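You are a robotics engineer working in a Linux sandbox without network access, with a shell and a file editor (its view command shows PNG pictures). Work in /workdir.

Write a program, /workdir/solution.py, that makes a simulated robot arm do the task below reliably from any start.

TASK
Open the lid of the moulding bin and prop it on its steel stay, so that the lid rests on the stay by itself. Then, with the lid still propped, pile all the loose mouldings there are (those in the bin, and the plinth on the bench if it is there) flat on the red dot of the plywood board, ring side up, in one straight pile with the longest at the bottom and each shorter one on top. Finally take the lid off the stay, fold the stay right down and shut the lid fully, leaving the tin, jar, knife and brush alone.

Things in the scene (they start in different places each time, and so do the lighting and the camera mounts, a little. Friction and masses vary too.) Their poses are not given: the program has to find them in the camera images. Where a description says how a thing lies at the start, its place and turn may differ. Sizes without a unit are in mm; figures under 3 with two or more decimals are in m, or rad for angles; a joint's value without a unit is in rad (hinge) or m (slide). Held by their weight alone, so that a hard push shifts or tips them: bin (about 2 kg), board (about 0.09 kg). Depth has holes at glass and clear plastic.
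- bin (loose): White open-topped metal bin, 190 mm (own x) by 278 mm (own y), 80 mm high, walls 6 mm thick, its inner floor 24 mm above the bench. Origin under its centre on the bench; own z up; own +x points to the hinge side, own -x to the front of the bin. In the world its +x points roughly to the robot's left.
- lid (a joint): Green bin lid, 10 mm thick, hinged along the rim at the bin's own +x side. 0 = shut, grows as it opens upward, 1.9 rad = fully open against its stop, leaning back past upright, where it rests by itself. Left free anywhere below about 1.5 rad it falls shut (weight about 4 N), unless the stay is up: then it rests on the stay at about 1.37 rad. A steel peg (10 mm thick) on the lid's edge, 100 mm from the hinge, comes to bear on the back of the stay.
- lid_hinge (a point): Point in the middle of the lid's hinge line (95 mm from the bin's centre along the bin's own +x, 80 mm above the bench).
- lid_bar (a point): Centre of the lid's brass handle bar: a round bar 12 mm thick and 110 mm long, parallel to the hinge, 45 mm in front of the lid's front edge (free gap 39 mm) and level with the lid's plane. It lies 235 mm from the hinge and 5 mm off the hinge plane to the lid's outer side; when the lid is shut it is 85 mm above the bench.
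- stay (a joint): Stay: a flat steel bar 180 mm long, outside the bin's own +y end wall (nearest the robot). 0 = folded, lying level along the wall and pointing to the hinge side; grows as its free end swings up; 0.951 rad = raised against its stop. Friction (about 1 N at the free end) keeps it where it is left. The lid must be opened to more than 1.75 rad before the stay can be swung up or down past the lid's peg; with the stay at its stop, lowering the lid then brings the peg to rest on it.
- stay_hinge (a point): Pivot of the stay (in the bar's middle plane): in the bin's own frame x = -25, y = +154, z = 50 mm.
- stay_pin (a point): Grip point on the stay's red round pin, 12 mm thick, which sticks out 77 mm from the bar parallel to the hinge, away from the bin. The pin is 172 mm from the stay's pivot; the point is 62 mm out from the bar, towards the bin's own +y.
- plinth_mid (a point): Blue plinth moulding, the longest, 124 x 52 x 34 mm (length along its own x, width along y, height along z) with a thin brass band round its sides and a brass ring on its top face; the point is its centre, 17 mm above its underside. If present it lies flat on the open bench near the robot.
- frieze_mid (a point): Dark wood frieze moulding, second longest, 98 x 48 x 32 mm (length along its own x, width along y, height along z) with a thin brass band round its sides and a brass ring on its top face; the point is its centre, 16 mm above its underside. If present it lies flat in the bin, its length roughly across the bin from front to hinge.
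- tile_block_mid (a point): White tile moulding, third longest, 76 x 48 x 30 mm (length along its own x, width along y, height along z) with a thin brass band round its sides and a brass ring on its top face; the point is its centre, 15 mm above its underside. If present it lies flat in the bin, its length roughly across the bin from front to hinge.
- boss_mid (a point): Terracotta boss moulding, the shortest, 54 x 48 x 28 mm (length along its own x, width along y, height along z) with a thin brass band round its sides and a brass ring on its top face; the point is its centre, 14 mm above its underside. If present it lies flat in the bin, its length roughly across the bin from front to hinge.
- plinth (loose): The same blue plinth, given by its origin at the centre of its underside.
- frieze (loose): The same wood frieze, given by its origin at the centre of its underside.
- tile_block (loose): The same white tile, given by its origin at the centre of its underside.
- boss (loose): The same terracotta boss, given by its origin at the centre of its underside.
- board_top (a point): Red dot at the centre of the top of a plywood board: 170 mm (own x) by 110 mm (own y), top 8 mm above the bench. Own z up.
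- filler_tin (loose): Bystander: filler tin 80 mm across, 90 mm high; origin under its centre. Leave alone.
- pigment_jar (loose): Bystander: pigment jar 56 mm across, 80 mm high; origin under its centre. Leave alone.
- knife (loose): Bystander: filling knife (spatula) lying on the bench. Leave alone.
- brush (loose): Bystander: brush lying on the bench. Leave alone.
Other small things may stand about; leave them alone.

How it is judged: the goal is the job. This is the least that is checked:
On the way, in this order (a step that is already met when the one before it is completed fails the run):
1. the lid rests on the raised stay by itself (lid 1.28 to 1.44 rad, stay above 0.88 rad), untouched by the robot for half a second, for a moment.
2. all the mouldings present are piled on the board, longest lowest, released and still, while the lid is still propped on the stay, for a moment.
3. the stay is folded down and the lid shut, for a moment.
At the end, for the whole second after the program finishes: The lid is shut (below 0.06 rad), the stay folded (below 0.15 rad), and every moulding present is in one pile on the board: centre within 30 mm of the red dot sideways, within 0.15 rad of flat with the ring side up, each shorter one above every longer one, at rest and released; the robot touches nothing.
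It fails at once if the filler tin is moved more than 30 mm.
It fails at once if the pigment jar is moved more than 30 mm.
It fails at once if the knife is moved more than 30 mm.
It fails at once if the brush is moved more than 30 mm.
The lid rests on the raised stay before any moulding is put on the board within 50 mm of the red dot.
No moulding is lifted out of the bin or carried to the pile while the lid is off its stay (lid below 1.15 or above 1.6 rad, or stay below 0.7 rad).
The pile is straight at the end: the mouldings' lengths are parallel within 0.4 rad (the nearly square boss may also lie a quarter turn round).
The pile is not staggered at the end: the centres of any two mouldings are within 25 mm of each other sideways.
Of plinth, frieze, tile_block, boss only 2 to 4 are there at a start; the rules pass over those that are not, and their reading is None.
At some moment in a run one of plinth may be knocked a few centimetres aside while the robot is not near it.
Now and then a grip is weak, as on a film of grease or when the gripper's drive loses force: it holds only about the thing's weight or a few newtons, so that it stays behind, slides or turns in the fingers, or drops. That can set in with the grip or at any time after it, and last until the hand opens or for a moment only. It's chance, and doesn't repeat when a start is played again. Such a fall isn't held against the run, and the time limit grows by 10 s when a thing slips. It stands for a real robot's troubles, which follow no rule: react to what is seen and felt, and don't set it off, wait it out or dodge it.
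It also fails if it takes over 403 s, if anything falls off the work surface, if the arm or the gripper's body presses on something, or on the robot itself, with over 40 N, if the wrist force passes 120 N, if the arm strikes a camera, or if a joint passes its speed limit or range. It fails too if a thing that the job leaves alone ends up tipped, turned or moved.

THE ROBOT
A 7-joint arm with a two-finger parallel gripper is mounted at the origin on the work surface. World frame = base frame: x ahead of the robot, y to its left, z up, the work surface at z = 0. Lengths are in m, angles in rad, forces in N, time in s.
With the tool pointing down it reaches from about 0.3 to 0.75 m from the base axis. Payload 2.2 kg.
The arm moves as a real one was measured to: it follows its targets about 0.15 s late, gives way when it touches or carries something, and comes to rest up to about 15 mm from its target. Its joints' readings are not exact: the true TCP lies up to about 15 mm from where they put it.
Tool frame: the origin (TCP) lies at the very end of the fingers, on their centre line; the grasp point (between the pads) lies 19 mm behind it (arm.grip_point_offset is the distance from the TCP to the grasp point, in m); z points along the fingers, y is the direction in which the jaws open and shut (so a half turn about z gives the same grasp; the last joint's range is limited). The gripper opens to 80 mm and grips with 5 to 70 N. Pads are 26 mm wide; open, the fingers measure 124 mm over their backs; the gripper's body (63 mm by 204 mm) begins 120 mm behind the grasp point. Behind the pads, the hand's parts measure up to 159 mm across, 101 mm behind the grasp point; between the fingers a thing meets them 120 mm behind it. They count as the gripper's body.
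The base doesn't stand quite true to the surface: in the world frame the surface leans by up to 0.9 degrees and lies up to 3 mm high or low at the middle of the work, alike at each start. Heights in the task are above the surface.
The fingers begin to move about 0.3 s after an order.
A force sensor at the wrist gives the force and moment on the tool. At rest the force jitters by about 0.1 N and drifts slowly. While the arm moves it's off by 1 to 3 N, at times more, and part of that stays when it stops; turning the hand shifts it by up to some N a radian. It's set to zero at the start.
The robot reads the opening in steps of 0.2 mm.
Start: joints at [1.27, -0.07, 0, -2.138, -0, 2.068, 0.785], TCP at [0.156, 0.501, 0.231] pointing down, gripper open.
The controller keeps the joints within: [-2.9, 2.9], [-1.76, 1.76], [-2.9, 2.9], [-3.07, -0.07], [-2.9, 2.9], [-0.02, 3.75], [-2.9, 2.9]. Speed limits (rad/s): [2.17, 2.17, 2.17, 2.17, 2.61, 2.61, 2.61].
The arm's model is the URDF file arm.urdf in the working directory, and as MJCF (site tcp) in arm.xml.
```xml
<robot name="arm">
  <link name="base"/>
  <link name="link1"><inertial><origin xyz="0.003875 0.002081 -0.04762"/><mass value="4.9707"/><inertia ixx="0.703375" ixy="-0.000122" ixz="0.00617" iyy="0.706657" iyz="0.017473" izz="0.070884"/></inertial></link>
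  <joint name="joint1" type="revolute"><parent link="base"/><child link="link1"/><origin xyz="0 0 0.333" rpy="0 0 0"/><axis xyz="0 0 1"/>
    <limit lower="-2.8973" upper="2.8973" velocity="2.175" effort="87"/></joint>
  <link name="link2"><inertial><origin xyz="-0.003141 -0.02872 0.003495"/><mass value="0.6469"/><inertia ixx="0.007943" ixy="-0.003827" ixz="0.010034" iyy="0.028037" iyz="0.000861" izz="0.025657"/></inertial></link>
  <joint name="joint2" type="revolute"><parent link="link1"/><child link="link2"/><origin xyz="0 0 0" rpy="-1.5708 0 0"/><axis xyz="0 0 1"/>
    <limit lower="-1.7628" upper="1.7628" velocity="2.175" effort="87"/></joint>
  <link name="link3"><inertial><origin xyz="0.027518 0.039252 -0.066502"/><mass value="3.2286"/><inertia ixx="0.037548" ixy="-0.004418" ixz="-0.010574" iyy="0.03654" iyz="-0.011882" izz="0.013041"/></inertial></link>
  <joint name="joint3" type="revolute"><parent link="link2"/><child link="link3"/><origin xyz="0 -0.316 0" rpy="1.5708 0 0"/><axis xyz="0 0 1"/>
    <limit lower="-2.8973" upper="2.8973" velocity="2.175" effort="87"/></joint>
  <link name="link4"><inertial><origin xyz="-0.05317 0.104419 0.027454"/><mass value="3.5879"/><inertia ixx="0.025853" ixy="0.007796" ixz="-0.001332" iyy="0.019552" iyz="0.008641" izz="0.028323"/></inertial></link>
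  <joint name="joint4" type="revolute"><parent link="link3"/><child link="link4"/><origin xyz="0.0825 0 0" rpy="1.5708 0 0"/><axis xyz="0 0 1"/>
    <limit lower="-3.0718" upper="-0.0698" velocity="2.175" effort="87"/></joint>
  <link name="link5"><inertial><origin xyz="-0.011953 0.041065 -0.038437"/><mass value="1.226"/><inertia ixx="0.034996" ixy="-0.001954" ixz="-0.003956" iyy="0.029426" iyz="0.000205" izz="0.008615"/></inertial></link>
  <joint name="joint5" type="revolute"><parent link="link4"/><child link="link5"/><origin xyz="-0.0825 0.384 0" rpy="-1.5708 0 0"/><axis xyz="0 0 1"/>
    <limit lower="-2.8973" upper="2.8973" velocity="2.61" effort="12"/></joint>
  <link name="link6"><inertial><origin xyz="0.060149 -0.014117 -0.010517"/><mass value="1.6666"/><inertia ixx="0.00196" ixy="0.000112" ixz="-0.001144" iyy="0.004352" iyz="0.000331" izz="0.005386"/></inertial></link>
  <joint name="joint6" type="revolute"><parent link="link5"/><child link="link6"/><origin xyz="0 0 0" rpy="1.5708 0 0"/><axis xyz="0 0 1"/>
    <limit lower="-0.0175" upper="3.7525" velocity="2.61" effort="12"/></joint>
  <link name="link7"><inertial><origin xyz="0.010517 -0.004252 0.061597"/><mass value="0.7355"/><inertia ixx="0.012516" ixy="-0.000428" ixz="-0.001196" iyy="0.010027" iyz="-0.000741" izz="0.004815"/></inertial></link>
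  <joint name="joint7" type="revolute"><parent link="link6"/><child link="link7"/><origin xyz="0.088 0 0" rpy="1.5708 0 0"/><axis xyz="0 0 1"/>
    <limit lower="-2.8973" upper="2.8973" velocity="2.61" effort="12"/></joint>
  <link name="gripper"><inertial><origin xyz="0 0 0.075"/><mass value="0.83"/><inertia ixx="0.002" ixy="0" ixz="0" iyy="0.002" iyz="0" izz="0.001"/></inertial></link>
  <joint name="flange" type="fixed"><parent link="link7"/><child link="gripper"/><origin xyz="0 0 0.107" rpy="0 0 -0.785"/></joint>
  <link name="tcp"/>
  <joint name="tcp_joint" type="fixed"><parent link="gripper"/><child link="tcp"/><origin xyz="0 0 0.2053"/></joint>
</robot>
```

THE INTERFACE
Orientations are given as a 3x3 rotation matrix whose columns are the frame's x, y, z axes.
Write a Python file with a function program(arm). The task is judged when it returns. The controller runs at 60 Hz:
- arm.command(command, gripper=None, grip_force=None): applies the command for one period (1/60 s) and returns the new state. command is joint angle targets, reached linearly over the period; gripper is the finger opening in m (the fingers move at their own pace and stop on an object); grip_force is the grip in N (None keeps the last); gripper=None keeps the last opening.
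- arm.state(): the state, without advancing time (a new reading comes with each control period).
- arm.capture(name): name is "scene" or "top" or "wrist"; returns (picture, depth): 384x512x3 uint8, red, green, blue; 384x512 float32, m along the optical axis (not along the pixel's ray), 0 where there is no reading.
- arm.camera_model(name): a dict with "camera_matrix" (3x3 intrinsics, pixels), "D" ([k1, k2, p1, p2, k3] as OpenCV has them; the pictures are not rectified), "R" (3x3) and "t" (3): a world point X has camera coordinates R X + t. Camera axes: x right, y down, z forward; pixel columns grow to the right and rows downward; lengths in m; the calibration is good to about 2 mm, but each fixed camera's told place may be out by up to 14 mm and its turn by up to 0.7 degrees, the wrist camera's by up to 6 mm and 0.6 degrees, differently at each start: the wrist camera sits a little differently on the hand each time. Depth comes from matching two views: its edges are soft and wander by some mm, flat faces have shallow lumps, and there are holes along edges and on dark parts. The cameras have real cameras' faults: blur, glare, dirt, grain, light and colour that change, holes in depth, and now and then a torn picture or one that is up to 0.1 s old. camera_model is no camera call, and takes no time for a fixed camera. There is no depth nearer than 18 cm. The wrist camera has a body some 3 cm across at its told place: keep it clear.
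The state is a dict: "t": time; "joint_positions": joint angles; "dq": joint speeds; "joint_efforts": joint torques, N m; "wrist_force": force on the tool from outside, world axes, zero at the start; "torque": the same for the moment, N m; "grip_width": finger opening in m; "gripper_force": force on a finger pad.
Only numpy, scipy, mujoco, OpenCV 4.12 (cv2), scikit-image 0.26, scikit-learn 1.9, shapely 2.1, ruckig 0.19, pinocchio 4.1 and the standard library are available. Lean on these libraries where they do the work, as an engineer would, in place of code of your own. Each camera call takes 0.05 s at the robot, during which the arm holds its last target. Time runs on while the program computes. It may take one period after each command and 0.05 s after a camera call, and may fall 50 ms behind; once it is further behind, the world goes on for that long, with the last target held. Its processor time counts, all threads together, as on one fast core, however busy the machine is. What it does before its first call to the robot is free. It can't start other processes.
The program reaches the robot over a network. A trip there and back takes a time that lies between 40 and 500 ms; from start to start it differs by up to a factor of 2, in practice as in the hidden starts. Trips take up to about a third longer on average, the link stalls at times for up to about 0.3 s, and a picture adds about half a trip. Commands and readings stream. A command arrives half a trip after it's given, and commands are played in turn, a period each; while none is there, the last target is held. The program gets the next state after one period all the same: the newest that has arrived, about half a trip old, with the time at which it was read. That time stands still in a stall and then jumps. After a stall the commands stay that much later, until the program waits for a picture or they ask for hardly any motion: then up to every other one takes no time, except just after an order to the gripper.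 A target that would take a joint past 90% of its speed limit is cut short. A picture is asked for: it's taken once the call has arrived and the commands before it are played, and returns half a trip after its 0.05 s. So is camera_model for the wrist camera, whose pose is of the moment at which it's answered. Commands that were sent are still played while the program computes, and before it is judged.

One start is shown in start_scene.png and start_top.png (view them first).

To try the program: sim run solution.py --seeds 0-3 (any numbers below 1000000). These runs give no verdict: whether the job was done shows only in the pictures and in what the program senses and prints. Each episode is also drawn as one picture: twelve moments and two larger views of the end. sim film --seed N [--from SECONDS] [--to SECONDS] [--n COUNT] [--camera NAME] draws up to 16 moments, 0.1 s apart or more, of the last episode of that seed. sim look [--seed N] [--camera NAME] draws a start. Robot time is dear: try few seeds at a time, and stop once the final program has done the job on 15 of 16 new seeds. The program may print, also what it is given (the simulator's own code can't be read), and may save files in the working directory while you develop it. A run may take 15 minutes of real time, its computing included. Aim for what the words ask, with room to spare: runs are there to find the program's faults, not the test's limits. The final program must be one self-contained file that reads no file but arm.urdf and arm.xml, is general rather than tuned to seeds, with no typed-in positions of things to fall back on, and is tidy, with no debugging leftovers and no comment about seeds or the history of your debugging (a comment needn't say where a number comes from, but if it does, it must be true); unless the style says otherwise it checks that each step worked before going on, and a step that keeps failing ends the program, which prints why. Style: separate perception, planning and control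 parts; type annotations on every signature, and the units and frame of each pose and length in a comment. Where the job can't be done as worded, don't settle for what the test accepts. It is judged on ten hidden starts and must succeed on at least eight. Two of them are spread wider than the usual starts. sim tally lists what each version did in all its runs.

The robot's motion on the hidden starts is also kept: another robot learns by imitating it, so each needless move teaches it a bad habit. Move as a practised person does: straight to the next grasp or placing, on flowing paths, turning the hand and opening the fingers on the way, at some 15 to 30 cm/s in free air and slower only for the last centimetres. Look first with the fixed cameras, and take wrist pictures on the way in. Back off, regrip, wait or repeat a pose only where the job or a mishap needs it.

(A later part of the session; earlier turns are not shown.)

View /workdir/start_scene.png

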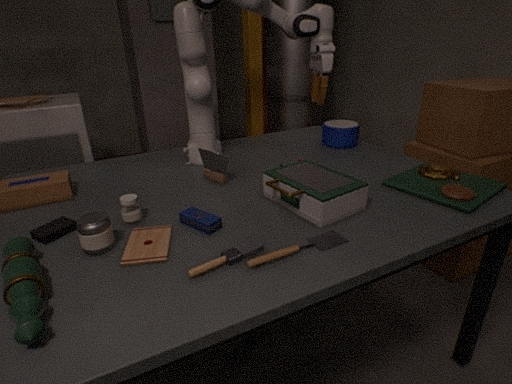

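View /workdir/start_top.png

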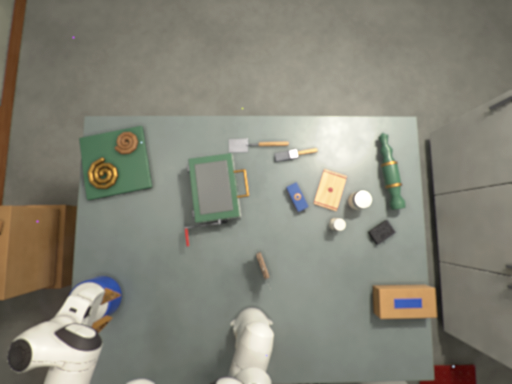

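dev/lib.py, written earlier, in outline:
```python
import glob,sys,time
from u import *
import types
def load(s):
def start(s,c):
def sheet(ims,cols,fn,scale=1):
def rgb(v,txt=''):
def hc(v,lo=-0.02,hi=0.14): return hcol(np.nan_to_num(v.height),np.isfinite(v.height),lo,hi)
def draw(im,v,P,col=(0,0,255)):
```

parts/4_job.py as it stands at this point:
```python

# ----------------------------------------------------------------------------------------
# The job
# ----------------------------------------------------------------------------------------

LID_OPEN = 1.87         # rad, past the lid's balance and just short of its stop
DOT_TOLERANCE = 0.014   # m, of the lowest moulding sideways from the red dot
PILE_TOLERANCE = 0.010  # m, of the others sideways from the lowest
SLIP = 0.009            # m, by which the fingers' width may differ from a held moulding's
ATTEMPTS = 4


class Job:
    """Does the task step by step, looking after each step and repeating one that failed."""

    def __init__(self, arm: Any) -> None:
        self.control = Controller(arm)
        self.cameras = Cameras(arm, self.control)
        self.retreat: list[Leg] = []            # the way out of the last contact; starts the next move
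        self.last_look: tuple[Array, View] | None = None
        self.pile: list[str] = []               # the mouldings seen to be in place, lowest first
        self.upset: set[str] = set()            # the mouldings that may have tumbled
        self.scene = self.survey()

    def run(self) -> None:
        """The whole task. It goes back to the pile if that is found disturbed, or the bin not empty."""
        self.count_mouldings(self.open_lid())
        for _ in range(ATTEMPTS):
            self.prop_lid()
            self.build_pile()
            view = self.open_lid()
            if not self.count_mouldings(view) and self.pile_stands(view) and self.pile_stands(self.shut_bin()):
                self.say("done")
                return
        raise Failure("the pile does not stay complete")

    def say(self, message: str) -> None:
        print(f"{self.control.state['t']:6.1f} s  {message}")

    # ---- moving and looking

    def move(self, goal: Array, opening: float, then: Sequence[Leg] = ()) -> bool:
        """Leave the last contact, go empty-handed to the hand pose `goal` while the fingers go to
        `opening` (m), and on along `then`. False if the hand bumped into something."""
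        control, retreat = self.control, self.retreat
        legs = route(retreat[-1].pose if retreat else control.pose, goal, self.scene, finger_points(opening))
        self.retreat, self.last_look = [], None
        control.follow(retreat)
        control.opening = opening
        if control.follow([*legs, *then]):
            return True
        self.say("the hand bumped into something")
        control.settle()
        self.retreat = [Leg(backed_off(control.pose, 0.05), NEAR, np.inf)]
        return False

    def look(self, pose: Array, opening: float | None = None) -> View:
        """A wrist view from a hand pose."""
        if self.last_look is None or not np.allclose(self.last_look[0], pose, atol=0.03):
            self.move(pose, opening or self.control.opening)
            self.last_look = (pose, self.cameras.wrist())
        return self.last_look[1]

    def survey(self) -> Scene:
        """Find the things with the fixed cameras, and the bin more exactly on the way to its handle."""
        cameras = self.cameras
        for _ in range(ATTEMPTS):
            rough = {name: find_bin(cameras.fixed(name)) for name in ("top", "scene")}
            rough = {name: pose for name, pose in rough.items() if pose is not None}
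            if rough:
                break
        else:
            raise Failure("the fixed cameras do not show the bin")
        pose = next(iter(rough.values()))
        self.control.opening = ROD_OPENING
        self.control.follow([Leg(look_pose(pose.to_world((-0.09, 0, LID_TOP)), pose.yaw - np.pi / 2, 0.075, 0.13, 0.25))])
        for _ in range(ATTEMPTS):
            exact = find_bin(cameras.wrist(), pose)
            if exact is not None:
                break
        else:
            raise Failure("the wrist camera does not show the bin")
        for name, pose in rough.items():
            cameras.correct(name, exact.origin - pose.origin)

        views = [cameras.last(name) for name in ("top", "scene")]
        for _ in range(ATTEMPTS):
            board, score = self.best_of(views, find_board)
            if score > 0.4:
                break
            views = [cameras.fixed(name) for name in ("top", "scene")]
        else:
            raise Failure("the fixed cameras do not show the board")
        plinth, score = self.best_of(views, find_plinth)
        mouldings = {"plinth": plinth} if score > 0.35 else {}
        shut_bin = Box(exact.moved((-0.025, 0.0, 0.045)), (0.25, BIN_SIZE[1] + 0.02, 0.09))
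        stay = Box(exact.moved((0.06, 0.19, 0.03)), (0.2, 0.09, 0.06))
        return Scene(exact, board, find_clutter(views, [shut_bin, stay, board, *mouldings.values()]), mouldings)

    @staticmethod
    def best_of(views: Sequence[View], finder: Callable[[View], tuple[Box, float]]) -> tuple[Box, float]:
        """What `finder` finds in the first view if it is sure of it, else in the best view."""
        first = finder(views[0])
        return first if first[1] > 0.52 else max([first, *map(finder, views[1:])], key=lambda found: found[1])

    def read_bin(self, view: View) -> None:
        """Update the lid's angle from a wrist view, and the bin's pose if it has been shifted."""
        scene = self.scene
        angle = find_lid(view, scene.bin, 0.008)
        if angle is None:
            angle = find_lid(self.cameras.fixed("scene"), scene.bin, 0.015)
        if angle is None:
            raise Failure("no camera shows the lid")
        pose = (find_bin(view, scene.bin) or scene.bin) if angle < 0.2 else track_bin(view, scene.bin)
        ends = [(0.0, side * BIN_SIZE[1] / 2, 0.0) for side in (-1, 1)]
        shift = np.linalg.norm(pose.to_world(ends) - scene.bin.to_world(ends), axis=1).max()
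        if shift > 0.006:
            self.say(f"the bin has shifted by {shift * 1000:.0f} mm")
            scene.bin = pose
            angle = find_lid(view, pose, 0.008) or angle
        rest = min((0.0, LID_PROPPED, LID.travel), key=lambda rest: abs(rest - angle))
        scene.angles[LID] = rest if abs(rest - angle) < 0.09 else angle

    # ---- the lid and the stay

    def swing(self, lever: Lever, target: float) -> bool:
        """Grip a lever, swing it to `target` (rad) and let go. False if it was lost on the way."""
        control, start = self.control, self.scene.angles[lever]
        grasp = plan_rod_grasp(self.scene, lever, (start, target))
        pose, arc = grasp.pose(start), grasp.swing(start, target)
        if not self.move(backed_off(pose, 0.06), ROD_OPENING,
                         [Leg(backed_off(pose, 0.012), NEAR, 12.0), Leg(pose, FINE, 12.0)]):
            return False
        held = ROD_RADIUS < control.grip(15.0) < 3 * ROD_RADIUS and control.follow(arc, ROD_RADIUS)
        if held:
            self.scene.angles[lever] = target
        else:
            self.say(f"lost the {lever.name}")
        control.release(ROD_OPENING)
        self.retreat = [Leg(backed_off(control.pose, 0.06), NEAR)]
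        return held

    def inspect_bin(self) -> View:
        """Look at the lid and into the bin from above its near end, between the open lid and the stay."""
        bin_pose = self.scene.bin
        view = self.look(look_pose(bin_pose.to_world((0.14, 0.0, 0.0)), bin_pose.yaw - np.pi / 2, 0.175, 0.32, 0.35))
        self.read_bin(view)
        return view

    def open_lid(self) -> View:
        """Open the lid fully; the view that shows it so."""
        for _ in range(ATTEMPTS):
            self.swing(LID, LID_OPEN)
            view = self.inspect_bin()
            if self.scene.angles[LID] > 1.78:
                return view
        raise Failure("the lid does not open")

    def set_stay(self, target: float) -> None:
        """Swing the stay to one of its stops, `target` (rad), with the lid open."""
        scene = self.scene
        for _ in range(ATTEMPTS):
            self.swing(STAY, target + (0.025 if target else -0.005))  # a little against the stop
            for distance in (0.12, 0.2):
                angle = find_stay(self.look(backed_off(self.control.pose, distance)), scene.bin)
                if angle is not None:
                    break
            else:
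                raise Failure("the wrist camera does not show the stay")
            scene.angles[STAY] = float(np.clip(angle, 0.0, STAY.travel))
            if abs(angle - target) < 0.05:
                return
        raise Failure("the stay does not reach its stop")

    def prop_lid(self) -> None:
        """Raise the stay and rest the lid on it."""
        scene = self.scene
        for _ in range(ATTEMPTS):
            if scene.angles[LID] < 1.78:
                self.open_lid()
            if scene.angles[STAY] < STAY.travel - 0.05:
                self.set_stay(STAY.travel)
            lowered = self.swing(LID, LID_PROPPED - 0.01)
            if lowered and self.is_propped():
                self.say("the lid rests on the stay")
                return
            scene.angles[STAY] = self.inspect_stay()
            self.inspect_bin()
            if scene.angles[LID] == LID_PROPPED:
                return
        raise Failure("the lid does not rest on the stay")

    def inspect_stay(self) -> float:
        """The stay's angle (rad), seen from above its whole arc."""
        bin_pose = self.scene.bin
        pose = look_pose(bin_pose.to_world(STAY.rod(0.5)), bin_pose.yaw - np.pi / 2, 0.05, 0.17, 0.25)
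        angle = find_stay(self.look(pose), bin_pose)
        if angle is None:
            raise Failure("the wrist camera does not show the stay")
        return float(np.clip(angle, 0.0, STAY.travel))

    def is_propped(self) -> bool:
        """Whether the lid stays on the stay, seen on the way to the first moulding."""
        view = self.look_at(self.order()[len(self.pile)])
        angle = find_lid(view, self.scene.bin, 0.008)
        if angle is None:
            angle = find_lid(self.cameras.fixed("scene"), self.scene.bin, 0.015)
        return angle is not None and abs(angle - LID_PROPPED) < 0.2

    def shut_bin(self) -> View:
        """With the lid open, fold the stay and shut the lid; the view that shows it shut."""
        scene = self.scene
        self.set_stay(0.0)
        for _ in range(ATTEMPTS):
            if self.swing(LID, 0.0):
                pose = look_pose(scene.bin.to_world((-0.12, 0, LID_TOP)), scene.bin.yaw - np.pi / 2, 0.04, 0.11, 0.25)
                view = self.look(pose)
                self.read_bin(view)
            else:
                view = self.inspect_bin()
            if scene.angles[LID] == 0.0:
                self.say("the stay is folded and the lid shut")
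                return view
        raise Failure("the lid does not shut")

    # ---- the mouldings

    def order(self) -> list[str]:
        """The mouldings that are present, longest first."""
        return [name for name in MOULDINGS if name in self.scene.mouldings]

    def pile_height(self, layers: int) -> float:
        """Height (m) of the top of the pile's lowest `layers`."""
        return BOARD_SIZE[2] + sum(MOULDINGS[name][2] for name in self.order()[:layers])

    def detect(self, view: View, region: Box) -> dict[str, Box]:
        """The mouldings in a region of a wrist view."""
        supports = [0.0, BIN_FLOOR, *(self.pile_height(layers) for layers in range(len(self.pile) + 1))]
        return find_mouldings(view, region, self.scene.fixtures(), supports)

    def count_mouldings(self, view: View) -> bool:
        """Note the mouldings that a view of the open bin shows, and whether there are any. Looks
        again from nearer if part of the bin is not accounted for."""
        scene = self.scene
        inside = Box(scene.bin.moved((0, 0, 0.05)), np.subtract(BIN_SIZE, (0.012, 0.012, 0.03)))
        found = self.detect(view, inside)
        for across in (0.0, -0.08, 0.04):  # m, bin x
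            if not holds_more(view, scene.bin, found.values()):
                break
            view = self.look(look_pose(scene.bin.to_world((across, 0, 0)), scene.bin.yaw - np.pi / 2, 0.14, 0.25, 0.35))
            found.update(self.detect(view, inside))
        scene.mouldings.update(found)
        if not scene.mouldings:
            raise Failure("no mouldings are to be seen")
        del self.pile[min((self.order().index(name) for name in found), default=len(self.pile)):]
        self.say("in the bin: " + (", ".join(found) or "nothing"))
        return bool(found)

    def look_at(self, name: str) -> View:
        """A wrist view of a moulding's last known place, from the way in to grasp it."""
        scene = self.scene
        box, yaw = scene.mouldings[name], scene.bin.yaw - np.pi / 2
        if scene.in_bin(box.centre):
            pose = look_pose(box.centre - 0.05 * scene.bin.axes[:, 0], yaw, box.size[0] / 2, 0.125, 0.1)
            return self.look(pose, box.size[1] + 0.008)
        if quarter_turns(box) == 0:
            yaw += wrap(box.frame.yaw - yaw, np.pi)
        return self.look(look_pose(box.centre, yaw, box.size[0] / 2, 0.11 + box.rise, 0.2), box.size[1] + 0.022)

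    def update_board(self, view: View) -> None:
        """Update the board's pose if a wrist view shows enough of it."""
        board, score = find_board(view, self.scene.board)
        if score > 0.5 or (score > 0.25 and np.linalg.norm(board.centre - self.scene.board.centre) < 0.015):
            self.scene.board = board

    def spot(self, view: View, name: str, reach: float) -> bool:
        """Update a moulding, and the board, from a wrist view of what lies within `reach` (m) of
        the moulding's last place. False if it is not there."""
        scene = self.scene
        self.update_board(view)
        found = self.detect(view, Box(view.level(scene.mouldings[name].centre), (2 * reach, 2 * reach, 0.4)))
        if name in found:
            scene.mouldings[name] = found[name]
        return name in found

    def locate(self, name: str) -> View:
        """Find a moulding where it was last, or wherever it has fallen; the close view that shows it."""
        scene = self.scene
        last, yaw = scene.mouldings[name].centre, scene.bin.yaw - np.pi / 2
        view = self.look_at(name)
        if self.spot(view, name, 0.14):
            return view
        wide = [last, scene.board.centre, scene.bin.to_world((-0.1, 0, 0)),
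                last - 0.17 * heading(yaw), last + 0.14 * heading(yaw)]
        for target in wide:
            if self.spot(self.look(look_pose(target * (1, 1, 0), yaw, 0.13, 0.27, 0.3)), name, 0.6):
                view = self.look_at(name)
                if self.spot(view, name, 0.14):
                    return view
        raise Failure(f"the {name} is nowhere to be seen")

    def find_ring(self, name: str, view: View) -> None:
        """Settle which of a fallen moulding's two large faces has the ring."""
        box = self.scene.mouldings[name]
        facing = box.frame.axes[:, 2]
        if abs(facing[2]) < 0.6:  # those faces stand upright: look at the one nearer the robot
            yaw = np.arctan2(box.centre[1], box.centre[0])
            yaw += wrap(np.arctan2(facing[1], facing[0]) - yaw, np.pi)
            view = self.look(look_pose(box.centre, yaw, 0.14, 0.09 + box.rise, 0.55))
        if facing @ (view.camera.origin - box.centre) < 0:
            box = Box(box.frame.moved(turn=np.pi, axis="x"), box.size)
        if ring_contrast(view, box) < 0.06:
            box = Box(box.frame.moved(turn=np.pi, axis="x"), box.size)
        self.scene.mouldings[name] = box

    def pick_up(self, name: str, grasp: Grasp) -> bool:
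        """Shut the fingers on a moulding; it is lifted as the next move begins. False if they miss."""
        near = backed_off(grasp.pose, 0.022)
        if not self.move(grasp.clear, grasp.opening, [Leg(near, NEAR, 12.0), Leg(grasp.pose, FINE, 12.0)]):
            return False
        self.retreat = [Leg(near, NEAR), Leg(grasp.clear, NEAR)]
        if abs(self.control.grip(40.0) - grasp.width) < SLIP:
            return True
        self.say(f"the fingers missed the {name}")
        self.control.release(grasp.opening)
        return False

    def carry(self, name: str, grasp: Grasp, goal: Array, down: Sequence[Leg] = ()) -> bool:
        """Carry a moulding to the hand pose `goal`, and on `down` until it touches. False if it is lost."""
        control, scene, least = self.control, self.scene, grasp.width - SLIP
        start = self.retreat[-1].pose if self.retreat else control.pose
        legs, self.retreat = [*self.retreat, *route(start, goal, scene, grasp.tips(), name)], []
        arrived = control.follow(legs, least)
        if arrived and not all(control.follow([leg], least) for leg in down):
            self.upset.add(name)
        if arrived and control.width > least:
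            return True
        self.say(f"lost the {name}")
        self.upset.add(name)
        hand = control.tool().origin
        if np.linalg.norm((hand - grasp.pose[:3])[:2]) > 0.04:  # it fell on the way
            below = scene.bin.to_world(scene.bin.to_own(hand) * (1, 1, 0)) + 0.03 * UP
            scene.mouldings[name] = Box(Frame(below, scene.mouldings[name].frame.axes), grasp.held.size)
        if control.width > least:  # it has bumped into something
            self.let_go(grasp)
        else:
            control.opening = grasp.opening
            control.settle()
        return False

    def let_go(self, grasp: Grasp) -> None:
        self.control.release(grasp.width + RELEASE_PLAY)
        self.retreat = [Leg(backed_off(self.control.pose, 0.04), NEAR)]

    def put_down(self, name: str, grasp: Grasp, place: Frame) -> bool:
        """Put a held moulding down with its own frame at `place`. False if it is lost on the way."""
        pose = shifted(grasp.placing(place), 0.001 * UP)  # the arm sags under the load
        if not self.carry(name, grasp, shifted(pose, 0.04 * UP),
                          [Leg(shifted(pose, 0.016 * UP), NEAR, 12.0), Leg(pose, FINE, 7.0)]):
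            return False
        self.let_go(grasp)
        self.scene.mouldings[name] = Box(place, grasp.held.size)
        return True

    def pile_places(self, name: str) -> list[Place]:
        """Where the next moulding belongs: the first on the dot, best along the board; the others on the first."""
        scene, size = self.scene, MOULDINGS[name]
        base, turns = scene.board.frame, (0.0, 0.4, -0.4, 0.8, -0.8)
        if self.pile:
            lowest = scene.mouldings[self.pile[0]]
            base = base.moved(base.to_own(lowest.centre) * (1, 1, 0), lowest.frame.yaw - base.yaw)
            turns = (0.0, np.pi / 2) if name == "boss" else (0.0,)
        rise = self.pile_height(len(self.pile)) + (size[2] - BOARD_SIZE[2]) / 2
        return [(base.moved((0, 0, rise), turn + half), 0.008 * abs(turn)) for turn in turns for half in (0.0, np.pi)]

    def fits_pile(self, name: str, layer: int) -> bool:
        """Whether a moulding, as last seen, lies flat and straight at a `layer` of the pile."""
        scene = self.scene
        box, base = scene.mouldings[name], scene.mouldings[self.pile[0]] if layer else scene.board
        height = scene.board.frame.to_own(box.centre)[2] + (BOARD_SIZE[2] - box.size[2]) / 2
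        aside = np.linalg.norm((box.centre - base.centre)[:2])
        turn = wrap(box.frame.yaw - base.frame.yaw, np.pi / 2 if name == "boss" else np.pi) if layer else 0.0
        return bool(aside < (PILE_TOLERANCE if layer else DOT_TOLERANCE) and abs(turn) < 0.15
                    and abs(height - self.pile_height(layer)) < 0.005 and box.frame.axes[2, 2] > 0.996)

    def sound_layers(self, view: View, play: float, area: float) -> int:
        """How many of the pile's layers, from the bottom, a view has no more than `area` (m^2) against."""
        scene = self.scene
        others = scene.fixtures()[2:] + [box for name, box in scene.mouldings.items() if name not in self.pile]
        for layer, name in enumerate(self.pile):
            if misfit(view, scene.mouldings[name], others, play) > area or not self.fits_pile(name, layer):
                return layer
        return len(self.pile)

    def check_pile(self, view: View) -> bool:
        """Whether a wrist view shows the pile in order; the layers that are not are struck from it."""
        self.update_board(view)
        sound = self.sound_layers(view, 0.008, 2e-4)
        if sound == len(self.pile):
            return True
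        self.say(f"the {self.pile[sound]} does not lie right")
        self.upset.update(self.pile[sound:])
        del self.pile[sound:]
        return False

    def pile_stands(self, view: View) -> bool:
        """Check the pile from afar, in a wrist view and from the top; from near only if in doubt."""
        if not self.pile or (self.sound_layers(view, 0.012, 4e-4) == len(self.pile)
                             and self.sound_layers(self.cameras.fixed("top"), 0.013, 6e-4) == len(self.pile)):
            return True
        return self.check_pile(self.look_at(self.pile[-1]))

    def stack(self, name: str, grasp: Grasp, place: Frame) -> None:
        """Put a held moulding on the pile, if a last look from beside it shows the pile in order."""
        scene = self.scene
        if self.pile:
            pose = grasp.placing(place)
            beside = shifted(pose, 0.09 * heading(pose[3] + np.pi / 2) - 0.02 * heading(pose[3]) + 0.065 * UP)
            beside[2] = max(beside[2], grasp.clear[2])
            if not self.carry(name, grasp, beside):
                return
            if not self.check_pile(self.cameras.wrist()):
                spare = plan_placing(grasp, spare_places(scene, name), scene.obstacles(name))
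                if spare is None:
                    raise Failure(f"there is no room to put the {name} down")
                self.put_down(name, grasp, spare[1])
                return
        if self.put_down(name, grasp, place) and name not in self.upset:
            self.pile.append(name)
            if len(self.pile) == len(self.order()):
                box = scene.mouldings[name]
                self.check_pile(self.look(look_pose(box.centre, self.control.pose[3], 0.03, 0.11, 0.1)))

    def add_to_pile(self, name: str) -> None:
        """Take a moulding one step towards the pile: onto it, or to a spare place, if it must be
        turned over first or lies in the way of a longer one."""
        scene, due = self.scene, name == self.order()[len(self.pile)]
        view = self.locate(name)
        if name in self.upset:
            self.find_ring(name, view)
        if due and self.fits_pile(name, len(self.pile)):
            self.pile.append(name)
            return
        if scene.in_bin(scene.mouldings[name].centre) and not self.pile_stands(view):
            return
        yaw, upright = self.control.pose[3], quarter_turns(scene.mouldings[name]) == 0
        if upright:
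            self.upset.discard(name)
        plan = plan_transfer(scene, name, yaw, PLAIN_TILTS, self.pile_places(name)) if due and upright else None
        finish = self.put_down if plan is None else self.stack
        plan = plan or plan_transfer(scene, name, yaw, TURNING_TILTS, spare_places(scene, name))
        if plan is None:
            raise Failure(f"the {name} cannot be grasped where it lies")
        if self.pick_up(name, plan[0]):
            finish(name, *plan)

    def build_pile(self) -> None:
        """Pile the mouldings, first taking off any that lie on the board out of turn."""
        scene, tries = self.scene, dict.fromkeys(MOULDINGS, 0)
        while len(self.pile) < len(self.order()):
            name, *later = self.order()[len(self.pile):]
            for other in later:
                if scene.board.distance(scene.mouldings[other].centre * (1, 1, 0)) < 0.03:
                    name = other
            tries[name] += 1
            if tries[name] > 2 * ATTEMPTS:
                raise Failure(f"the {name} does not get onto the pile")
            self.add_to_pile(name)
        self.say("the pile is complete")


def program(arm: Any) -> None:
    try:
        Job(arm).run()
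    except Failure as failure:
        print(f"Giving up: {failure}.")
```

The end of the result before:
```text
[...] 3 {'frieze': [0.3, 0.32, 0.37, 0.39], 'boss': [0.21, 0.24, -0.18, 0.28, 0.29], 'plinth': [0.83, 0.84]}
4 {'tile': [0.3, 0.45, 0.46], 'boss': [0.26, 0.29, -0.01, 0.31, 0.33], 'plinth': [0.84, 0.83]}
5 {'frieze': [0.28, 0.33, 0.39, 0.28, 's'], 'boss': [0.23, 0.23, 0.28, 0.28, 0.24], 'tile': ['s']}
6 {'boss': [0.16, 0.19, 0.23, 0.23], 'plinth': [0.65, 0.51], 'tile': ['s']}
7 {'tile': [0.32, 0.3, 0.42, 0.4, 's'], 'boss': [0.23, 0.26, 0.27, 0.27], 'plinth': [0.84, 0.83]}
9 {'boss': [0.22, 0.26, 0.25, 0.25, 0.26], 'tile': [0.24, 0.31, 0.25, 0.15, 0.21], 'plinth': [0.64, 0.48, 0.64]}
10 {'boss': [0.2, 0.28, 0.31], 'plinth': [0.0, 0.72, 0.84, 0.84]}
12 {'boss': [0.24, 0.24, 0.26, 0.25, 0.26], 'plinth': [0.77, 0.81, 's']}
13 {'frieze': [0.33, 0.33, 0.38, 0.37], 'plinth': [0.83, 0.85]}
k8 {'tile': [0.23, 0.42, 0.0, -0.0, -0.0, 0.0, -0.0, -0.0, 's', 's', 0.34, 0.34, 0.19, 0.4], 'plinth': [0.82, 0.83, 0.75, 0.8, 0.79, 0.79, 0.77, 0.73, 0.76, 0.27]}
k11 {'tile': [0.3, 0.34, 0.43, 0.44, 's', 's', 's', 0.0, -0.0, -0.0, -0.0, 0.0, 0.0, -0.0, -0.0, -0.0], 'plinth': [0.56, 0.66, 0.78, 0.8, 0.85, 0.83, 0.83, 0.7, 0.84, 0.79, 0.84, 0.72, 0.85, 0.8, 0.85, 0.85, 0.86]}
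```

```bash
cd /workdir; sed -i 's/ring_contrast(view, box) < 0.06/ring_contrast(view, box) < 0.07/' parts/4_job.py; cat > dev/kin.py <<'E'
import sys; sys.path.insert(0,'dev')
from lib import *
class Arm:
    def __init__(s): s.q=np.array([1.27,-0.07,0,-2.138,0,2.068,0.785]);s.t=0;s.w=0.08;s.hold=0;s.log=[]
    def state(s): return dict(t=s.t,joint_positions=s.q,grip_width=s.w,wrist_force=np.zeros(3),gripper_force=0)
    def command(s,q,g,f):
        s.t+=PERIOD;c=s.job.control;s.q=c.joints-JOINT_OFFSETS;s.w+=np.clip(max(g,s.hold if g==0 else 0)-s.w,-0.002,0.002)
        tl=AM.tool(c.joints);want=hand_frame(BLEND@np.array(c.recent))
        s.log.append((s.t,c.joints,np.linalg.norm(tl.origin-want.origin),pose_of(tl),s.phase,s.w,dict(s.job.scene.angles)));return s.state()
class V: 
    camera=Frame(np.array([0,0,10.]),np.eye(3))
class J(Job):
    def __init__(s,arm,scene):
        arm.job=s;s.arm=arm;arm.phase='start';s.control=Controller(arm);s.retreat=[];s.last_look=None;s.pile=[];s.upset=set();s.scene=scene;s.picks=0
        s.cameras=types.SimpleNamespace(wrist=lambda:(s.control.settle(),V)[1],fixed=lambda n:V)
        p=scene.bin;s.control.opening=ROD_OPENING;s.control.follow([Leg(look_pose(p.to_world((-0.09, 0, LID_TOP)), p.yaw - np.pi / 2, 0.075, 0.13, 0.25))])
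    def say(s,m): pass
    def read_bin(s,v): s.scene.angles[LID]=min((0,1.37,1.9),key=lambda r:abs(r-s.scene.angles[LID]))
    def swing(s,l,t): s.arm.hold=0.0094;s.arm.phase=l.name;r=Job.swing(s,l,t);s.arm.phase='after '+l.name;return r
    def pick_up(s,n,g): s.arm.hold=g.width-0.0025;s.arm.phase=n;s.picks+=1;s.up=quarter_turns(s.scene.mouldings[n]);return Job.pick_up(s,n,g)
    def put_down(s,n,g,p):
        r=Job.put_down(s,n,g,p);return r
    def count_mouldings(s,v): return False
    def spot(s,*a): return True
    def update_board(s,v): pass
    def find_ring(s,n,v): pass
S.misfit=lambda *a:0
mode=sys.argv[1]
for seed in range(int(sys.argv[2]),int(sys.argv[3])):
    r=np.random.default_rng(seed);U=r.uniform;ext=lambda a,b:a+(b-a)*r.beta(.5,.5)
    b=plane_frame(np.array([ext(.50,.71),ext(.04,.32),0]),UP,np.pi/2+ext(-.36,.36))
    flat=lambda xy,yaw,size,z=0:Box(plane_frame(np.array([*xy[:2],z+size[2]/2]),UP,yaw),size)
    while True:
        bd=flat((U(.47,.72),U(-.38,-.02)),U(-.6,.6),BOARD_SIZE);pl=flat((U(.38,.55),U(-.28,-.02)),U(-.6,.6),MOULDINGS['plinth'])
        if b.to_own(bd.centre)[0]<-.215 and b.to_own(pl.centre)[0]<-.22 and bd.distance(pl.centre*(1,1,0))>.07: break
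    ms={'plinth':pl};y=-.118
    for n in r.permutation(['frieze','tile','boss']):
        L=MOULDINGS[n][0];ms[str(n)]=flat(b.to_world((ext(-.037,-.025),y+L/2,0)),b.yaw+np.pi/2+U(-.08,.08),MOULDINGS[n],.024);y+=L+.004
    cl=[flat((.25,-.02),.3,(.13,.03,.11)),flat((.62,-.47),0,(.085,.085,.095)),flat((.46,-.44),0,(.06,.06,.085))]
    if mode=='tumble':
        n=str(r.choice(list(MOULDINGS)));up=r.integers(3);sg=-1 if up==2 else r.choice([-1,1])
        while True:
            p=b.to_world((U(-.45,-.16),U(-.15,.15),0))
            if bd.distance(p)>.06 and pl.distance(p)>.08 and min(c.distance(p) for c in cl)>.09 and np.hypot(*p[:2])<.75: break
        if n=='plinth': ms.pop(n)
        lv=plane_frame(p,UP,U(0,6.28)).moved((0,0,MOULDINGS[n][up]/2));ms[n]=Box(Frame(lv.origin,np.roll(lv.axes*(1,sg,sg),up+1,axis=1)),MOULDINGS[n])
        ms={k:v for k,v in ms.items() if k==n};info=(n,int(up),p.round(2))
    else: info=bd.centre.round(2)
    sc=Scene(b,bd,cl,ms);arm=Arm();j=J(arm,sc)
    S.find_lid=lambda *a:sc.angles[LID];S.find_stay=lambda *a:sc.angles[STAY];res='ok'
    try:
        if mode=='tumble':
            sc.angles={LID:1.37,STAY:.951};j.build_pile()
        else: j.run()
    except Failure as f: res=str(f)
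    L=arm.log;Q=np.array([l[1] for l in L]);e=np.array([l[2] for l in L]);sp=abs(np.diff(Q,axis=0)).max(1)*60;bend=np.pi-Q[:,5]
    gap=[(arm_clearance(l[3][None],bin_boxes(b,l[6][LID],l[6][STAY])+cl)[0],l[4]) for l in L[::6] if l[4] not in('lid','stay')]
    print(seed,res,'bin',b.origin[:2].round(2),round(b.yaw-np.pi/2,2),info,'T',round(arm.t),'picks',j.picks,'ikerr',round(1000*e.max(),1),L[e.argmax()][4],'sat',(sp>1.39).sum(),L[sp.argmax()][4],'bend',bend.min().round(2),L[bend.argmin()][4],'q3',abs(Q[:,2]).max().round(1),'q4',Q[:,3].min().round(2),Q[:,3].max().round(2),'gap',round(1000*min(gap)[0]),min(gap)[1])
E
(python3 dev/kin.py wide 0 15 > /tmp/a1 2>&1 & python3 dev/kin.py wide 15 30 > /tmp/a2 2>&1 & python3 dev/kin.py tumble 0 20 > /tmp/a3 2>&1 & python3 dev/kin.py tumble 20 40 > /tmp/a4 2>&1; wait); cat /tmp/a[1-4]
```

```text
0 ok bin [0.68 0.28] -0.07 [ 0.61 -0.04  0.  ] T 57 picks 4 ikerr 3.3 after lid sat 32 after lid bend 0.36 lid q3 0.3 q4 -3.02 -1.07 gap 9 boss
1 ok bin [0.5  0.14] 0.22 [ 0.61 -0.37  0.  ] T 62 picks 4 ikerr 42.7 stay sat 0 after stay bend 0.09 after stay q3 0.5 q4 -3.02 -1.26 gap 3 frieze
2 ok bin [0.59 0.32] -0.07 [ 0.52 -0.36  0.  ] T 65 picks 4 ikerr 0.8 after lid sat 11 after lid bend 0.36 after lid q3 0.4 q4 -2.71 -1.08 gap 13 boss
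3 ok bin [0.52 0.22] -0.33 [ 0.59 -0.32  0.  ] T 62 picks 4 ikerr 0.0 after lid sat 0 plinth bend 0.31 lid q3 0.5 q4 -2.88 -1.48 gap 8 tile
4 ok bin [0.71 0.24] 0.33 [ 0.69 -0.18  0.  ] T 60 picks 4 ikerr 3.9 after lid sat 27 after lid bend 0.22 after stay q3 0.3 q4 -2.66 -1.13 gap 4 frieze
5 ok bin [0.66 0.05] 0.35 [ 0.71 -0.27  0.  ] T 57 picks 4 ikerr 0.0 plinth sat 4 plinth bend 0.05 after stay q3 0.4 q4 -2.92 -1.2 gap 4 tile
6 ok bin [0.65 0.18] 0.22 [ 0.69 -0.25  0.  ] T 59 picks 4 ikerr 0.0 after stay sat 0 plinth bend 0.18 stay q3 0.4 q4 -2.69 -1.28 gap 2 frieze
7 ok bin [0.69 0.07] -0.36 [ 0.67 -0.21  0.  ] T 56 picks 4 ikerr 0.0 after lid sat 0 after lid bend 0.32 lid q3 0.3 q4 -2.77 -1.3 gap 7 tile
8 ok bin [0.53 0.27] 0.06 [ 0.67 -0.23  0.  ] T 61 picks 4 ikerr 0.0 after lid sat 0 plinth bend 0.29 lid q3 0.4 q4 -2.71 -1.45 gap 7 boss
9 ok bin [0.69 0.15] -0.36 [ 0.7  -0.35  0.  ] T 61 picks 4 ikerr 4.1 plinth sat 18 plinth bend 0.39 lid q3 0.4 q4 -2.62 -1.0 gap 4 tile
10 ok bin [0.7  0.31] 0.31 [ 0.5  -0.05  0.  ] T 61 picks 4 ikerr 3.8 frieze sat 97 plinth bend 0.3 after stay q3 0.3 q4 -2.39 -1.06 gap 10 frieze
11 ok bin [0.51 0.32] -0.34 [ 0.49 -0.33  0.  ] T 64 picks 4 ikerr 0.0 frieze sat 5 plinth bend 0.39 lid q3 0.5 q4 -2.67 -1.1 gap 13 frieze
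12 ok bin [0.51 0.19] 0.14 [ 0.53 -0.31  0.  ] T 60 picks 4 ikerr 0.0 stay sat 0 stay bend 0.22 after stay q3 0.4 q4 -2.91 -1.9 gap 6 tile
13 ok bin [0.69 0.04] 0.36 [ 0.68 -0.33  0.  ] T 57 picks 4 ikerr 0.5 frieze sat 7 plinth bend 0.08 after stay q3 0.4 q4 -2.84 -1.15 gap 1 frieze
14 ok bin [0.68 0.2 ] -0.07 [ 0.66 -0.36  0.  ] T 62 picks 4 ikerr 4.3 after lid sat 28 after lid bend 0.41 after stay q3 0.3 q4 -2.61 -1.08 gap 12 frieze
15 ok bin [0.71 0.3 ] 0.22 [ 0.48 -0.26  0.  ] T 65 picks 4 ikerr 0.0 boss sat 0 boss bend 0.34 lid q3 0.4 q4 -2.84 -1.09 gap 11 frieze
16 ok bin [0.63 0.06] 0.36 [ 0.63 -0.35  0.  ] T 59 picks 4 ikerr 107.7 after stay sat 17 stay bend -0.27 after stay q3 0.5 q4 -3.02 -1.37 gap 7 frieze
17 ok bin [0.7  0.24] -0.19 [ 0.58 -0.16  0.  ] T 59 picks 4 ikerr 4.2 lid sat 39 lid bend 0.41 lid q3 0.5 q4 -2.83 -1.08 gap 6 boss
18 ok bin [0.55 0.3 ] 0.04 [ 0.59 -0.34  0.  ] T 64 picks 4 ikerr 0.0 after lid sat 0 after lid bend 0.32 lid q3 0.4 q4 -2.65 -1.47 gap 5 frieze
19 ok bin [0.7  0.08] 0.13 [ 0.6  -0.37  0.  ] T 62 picks 4 ikerr 2.2 lid sat 8 boss bend 0.17 after stay q3 0.4 q4 -2.64 -1.23 gap 0 boss
20 ok bin [0.56 0.05] 0.34 [ 0.72 -0.28  0.  ] T 58 picks 4 ikerr 144.4 stay sat 50 plinth bend 0.04 after stay q3 0.8 q4 -3.02 -1.05 gap 2 after stay
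21 ok bin [0.63 0.32] 0.31 [ 0.71 -0.14  0.  ] T 59 picks 4 ikerr 0.3 after lid sat 9 after lid bend 0.27 stay q3 0.3 q4 -2.74 -1.15 gap 7 boss
22 ok bin [0.66 0.05] -0.35 [ 0.62 -0.36  0.  ] T 59 picks 4 ikerr 1.4 tile sat 25 frieze bend 0.37 lid q3 0.4 q4 -2.62 -1.29 gap 13 tile
23 ok bin [0.61 0.2 ] -0.03 [ 0.65 -0.21  0.  ] T 58 picks 4 ikerr 0.0 after lid sat 0 after lid bend 0.35 stay q3 0.4 q4 -2.67 -1.49 gap 8 tile
24 ok bin [0.58 0.2 ] -0.0 [ 0.69 -0.35  0.  ] T 62 picks 4 ikerr 0.2 tile sat 9 plinth bend 0.32 lid q3 0.3 q4 -2.66 -1.0 gap 6 frieze
25 ok bin [0.71 0.11] -0.36 [ 0.54 -0.23  0.  ] T 58 picks 4 ikerr 0.6 lid sat 6 plinth bend 0.37 lid q3 0.3 q4 -2.96 -1.06 gap 8 tile
26 ok bin [0.67 0.04] 0.13 [ 0.7  -0.26  0.  ] T 56 picks 4 ikerr 0.0 after stay sat 0 plinth bend 0.12 after stay q3 0.4 q4 -2.78 -1.2 gap 5 frieze
27 ok bin [0.67 0.07] -0.36 [ 0.55 -0.25  0.  ] T 57 picks 4 ikerr 1.4 stay sat 21 after lid bend 0.39 lid q3 0.2 q4 -2.94 -1.13 gap 7 frieze
28 ok bin [0.71 0.05] -0.13 [ 0.5  -0.34  0.  ] T 59 picks 4 ikerr 2.7 stay sat 18 after lid bend 0.3 stay q3 0.3 q4 -2.73 -1.28 gap 12 tile
29 ok bin [0.5  0.26] 0.34 [ 0.57 -0.24  0.  ] T 60 picks 4 ikerr 0.0 lid sat 3 plinth bend 0.18 after stay q3 0.4 q4 -2.93 -1.84 gap 6 tile
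0 ok bin [0.68 0.28] -0.07 ('frieze', 1, array([0.52, 0.13, 0.  ])) T 27 picks 3 ikerr 3.6 frieze sat 316 frieze bend 0.33 frieze q3 1.9 q4 -2.96 -1.33 gap 15 frieze
1 ok bin [0.5  0.14] 0.22 ('tile', 2, array([ 0.68, -0.2 ,  0.  ])) T 26 picks 4 ikerr 2.7 tile sat 178 tile bend 0.5 tile q3 0.4 q4 -2.71 -1.03 gap 40 start
2 ok bin [0.59 0.32] -0.07 ('plinth', 1, array([ 0.68, -0.11,  0.  ])) T 30 picks 4 ikerr 3.1 plinth sat 300 plinth bend 0.36 plinth q3 0.3 q4 -2.55 -0.98 gap 40 plinth
3 ok bin [0.52 0.22] -0.33 ('boss', 0, array([0.44, 0.05, 0.  ])) T 20 picks 2 ikerr 4.3 boss sat 158 boss bend 0.41 boss q3 0.9 q4 -2.89 -1.72 gap 40 boss
4 ok bin [0.71 0.24] 0.33 ('boss', 1, array([0.74, 0.07, 0.  ])) T 15 picks 2 ikerr 0.9 boss sat 71 boss bend 0.36 boss q3 0.3 q4 -2.46 -1.03 gap -5 boss
5 ok bin [0.66 0.05] 0.35 ('boss', 0, array([ 0.64, -0.14,  0.  ])) T 19 picks 3 ikerr 3.8 boss sat 133 boss bend 0.45 boss q3 0.4 q4 -2.53 -1.2 gap 12 boss
6 ok bin [0.65 0.18] 0.22 ('boss', 2, array([ 0.66, -0.09,  0.  ])) T 22 picks 3 ikerr 2.3 boss sat 245 boss bend 0.34 boss q3 0.4 q4 -2.55 -1.3 gap 14 boss
7 ok bin [0.69 0.07] -0.36 ('boss', 0, array([ 0.53, -0.32,  0.  ])) T 17 picks 2 ikerr 4.0 boss sat 226 boss bend 0.24 boss q3 1.1 q4 -2.54 -1.38 gap 22 boss
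8 ok bin [0.53 0.27] 0.06 ('plinth', 1, array([0.68, 0.08, 0.  ])) T 23 picks 3 ikerr 4.4 plinth sat 304 plinth bend 0.09 plinth q3 1.1 q4 -2.55 -0.95 gap 16 plinth
9 ok bin [0.69 0.15] -0.36 ('boss', 0, array([ 0.69, -0.09,  0.  ])) T 20 picks 3 ikerr 3.9 boss sat 111 boss bend 0.58 boss q3 0.8 q4 -2.46 -1.39 gap 12 boss
10 ok bin [0.7  0.31] 0.31 ('frieze', 0, array([0.69, 0.09, 0.  ])) T 23 picks 3 ikerr 3.4 frieze sat 160 frieze bend 0.49 frieze q3 0.5 q4 -2.71 -1.62 gap 8 frieze
11 ok bin [0.51 0.32] -0.34 ('boss', 1, array([0.55, 0.1 , 0.  ])) T 19 picks 3 ikerr 3.2 boss sat 135 boss bend 0.27 boss q3 0.9 q4 -2.48 -0.87 gap 39 boss
12 ok bin [0.51 0.19] 0.14 ('boss', 1, array([ 0.61, -0.13,  0.  ])) T 17 picks 2 ikerr 3.8 boss sat 184 boss bend 0.45 boss q3 0.6 q4 -2.67 -1.51 gap 40 boss
13 ok bin [0.69 0.04] 0.36 ('boss', 1, array([ 0.72, -0.17,  0.  ])) T 22 picks 3 ikerr 1.5 boss sat 200 boss bend 0.42 boss q3 0.6 q4 -2.69 -1.24 gap 34 boss
14 ok bin [0.68 0.2 ] -0.07 ('tile', 0, array([0.59, 0.04, 0.  ])) T 19 picks 2 ikerr 2.6 tile sat 173 tile bend 0.38 tile q3 0.7 q4 -2.49 -1.29 gap -2 tile
15 ok bin [0.71 0.3 ] 0.22 ('boss', 1, array([0.61, 0.06, 0.  ])) T 22 picks 3 ikerr 4.1 boss sat 187 boss bend 0.1 boss q3 1.2 q4 -2.5 -0.91 gap 25 boss
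16 ok bin [0.63 0.06] 0.36 ('boss', 0, array([ 0.71, -0.11,  0.  ])) T 14 picks 2 ikerr 4.1 boss sat 92 boss bend 0.5 boss q3 0.4 q4 -2.56 -1.46 gap 30 boss
17 ok bin [0.7  0.24] -0.19 ('tile', 2, array([0.69, 0.02, 0.  ])) T 27 picks 3 ikerr 1.9 tile sat 202 tile bend 0.34 tile q3 0.3 q4 -2.53 -1.49 gap 11 tile
18 ok bin [0.55 0.3 ] 0.04 ('frieze', 1, array([0.67, 0.1 , 0.  ])) T 29 picks 4 ikerr 16.9 frieze sat 381 frieze bend 0.24 frieze q3 1.8 q4 -2.74 -0.93 gap -5 frieze
19 ok bin [0.7  0.08] 0.13 ('frieze', 0, array([ 0.71, -0.09,  0.  ])) T 19 picks 2 ikerr 4.5 frieze sat 146 frieze bend 0.57 frieze q3 1.6 q4 -2.48 -0.85 gap 4 frieze
20 ok bin [0.56 0.05] 0.34 ('boss', 1, array([ 0.65, -0.08,  0.  ])) T 19 picks 3 ikerr 4.3 boss sat 100 boss bend 0.57 boss q3 0.4 q4 -2.66 -1.14 gap 18 boss
21 ok bin [0.63 0.32] 0.31 ('tile', 2, array([0.74, 0.06, 0.  ])) T 22 picks 3 ikerr 4.2 tile sat 165 tile bend 0.46 tile q3 0.3 q4 -2.46 -0.86 gap -3 tile
22 ok bin [0.66 0.05] -0.35 ('plinth', 0, array([ 0.57, -0.15,  0.  ])) T 16 picks 2 ikerr 3.1 plinth sat 134 plinth bend 0.35 plinth q3 0.3 q4 -2.58 -1.11 gap 40 plinth
23 ok bin [0.61 0.2 ] -0.03 ('plinth', 2, array([ 0.5 , -0.03,  0.  ])) T 25 picks 3 ikerr 3.6 plinth sat 334 plinth bend 0.5 plinth q3 2.5 q4 -2.73 -1.56 gap 15 plinth
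24 ok bin [0.58 0.2 ] -0.0 ('boss', 2, array([ 0.72, -0.15,  0.  ])) T 24 picks 3 ikerr 3.3 boss sat 176 boss bend 0.38 boss q3 0.7 q4 -2.55 -1.01 gap 40 boss
25 ok bin [0.71 0.11] -0.36 ('tile', 0, array([ 0.61, -0.09,  0.  ])) T 15 picks 2 ikerr 2.4 tile sat 104 tile bend 0.5 tile q3 0.3 q4 -2.46 -1.32 gap 36 tile
26 ok bin [0.67 0.04] 0.13 ('frieze', 0, array([ 0.57, -0.2 ,  0.  ])) T 15 picks 2 ikerr 3.3 frieze sat 195 frieze bend 0.43 frieze q3 0.4 q4 -2.59 -1.06 gap 28 frieze
27 ok bin [0.67 0.07] -0.36 ('tile', 2, array([ 0.65, -0.09,  0.  ])) T 22 picks 3 ikerr 3.3 tile sat 220 tile bend 0.08 tile q3 1.9 q4 -2.98 -1.79 gap 17 tile
28 ok bin [0.71 0.05] -0.13 ('tile', 2, array([ 0.63, -0.21,  0.  ])) T 29 picks 4 ikerr 3.4 tile sat 281 tile bend 0.35 tile q3 0.6 q4 -2.51 -1.22 gap 16 tile
29 ok bin [0.5  0.26] 0.34 ('tile', 2, array([0.53, 0.09, 0.  ])) T 21 picks 3 ikerr 4.5 tile sat 198 tile bend 0.51 tile q3 0.3 q4 -2.61 -1.46 gap 17 tile
30 ok bin [0.55 0.05] 0.29 ('boss', 2, array([ 0.46, -0.15,  0.  ])) T 21 picks 3 ikerr 2.3 boss sat 231 boss bend 0.35 boss q3 0.4 q4 -2.76 -1.62 gap 30 boss
31 ok bin [0.71 0.23] 0.36 ('tile', 1, array([ 0.74, -0.03,  0.  ])) T 23 picks 3 ikerr 3.3 tile sat 292 tile bend 0.29 tile q3 0.4 q4 -2.44 -0.67 gap 13 tile
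32 ok bin [0.52 0.2 ] 0.19 ('plinth', 0, array([ 0.55, -0.05,  0.  ])) T 16 picks 2 ikerr 3.6 plinth sat 30 plinth bend 0.58 plinth q3 0.4 q4 -2.64 -1.43 gap 40 plinth
33 ok bin [0.58 0.3 ] 0.16 ('tile', 2, array([ 0.51, -0.08,  0.  ])) T 24 picks 3 ikerr 4.0 tile sat 395 tile bend 0.32 tile q3 2.4 q4 -2.92 -1.23 gap 21 tile
34 ok bin [0.5  0.07] -0.16 ('boss', 0, array([ 0.3 , -0.26,  0.  ])) T 16 picks 2 ikerr 1.7 boss sat 180 boss bend 0.41 boss q3 0.9 q4 -2.91 -1.7 gap 40 boss
35 ok bin [0.57 0.32] 0.33 ('tile', 0, array([0.69, 0.12, 0.  ])) T 19 picks 3 ikerr 3.0 tile sat 115 tile bend 0.17 tile q3 1.1 q4 -2.4 -1.08 gap 13 tile
36 ok bin [0.54 0.27] 0.1 ('boss', 1, array([0.43, 0.07, 0.  ])) T 16 picks 2 ikerr 2.2 boss sat 278 boss bend 0.32 boss q3 2.0 q4 -2.92 -1.62 gap 22 boss
37 ok bin [0.61 0.04] -0.12 ('frieze', 2, array([ 0.61, -0.16,  0.  ])) T 24 picks 3 ikerr 3.9 frieze sat 283 frieze bend 0.34 frieze q3 1.0 q4 -2.64 -1.51 gap 1 frieze
38 ok bin [0.67 0.2 ] 0.36 ('frieze', 1, array([ 0.64, -0.01,  0.  ])) T 23 picks 3 ikerr 2.8 frieze sat 194 frieze bend 0.49 frieze q3 0.4 q4 -2.58 -0.97 gap 34 frieze
39 ok bin [0.6  0.09] -0.11 ('plinth', 1, array([ 0.61, -0.19,  0.  ])) T 29 picks 4 ikerr 3.0 plinth sat 351 plinth bend 0.33 plinth q3 0.6 q4 -2.65 -0.66 gap 40 plinth
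```

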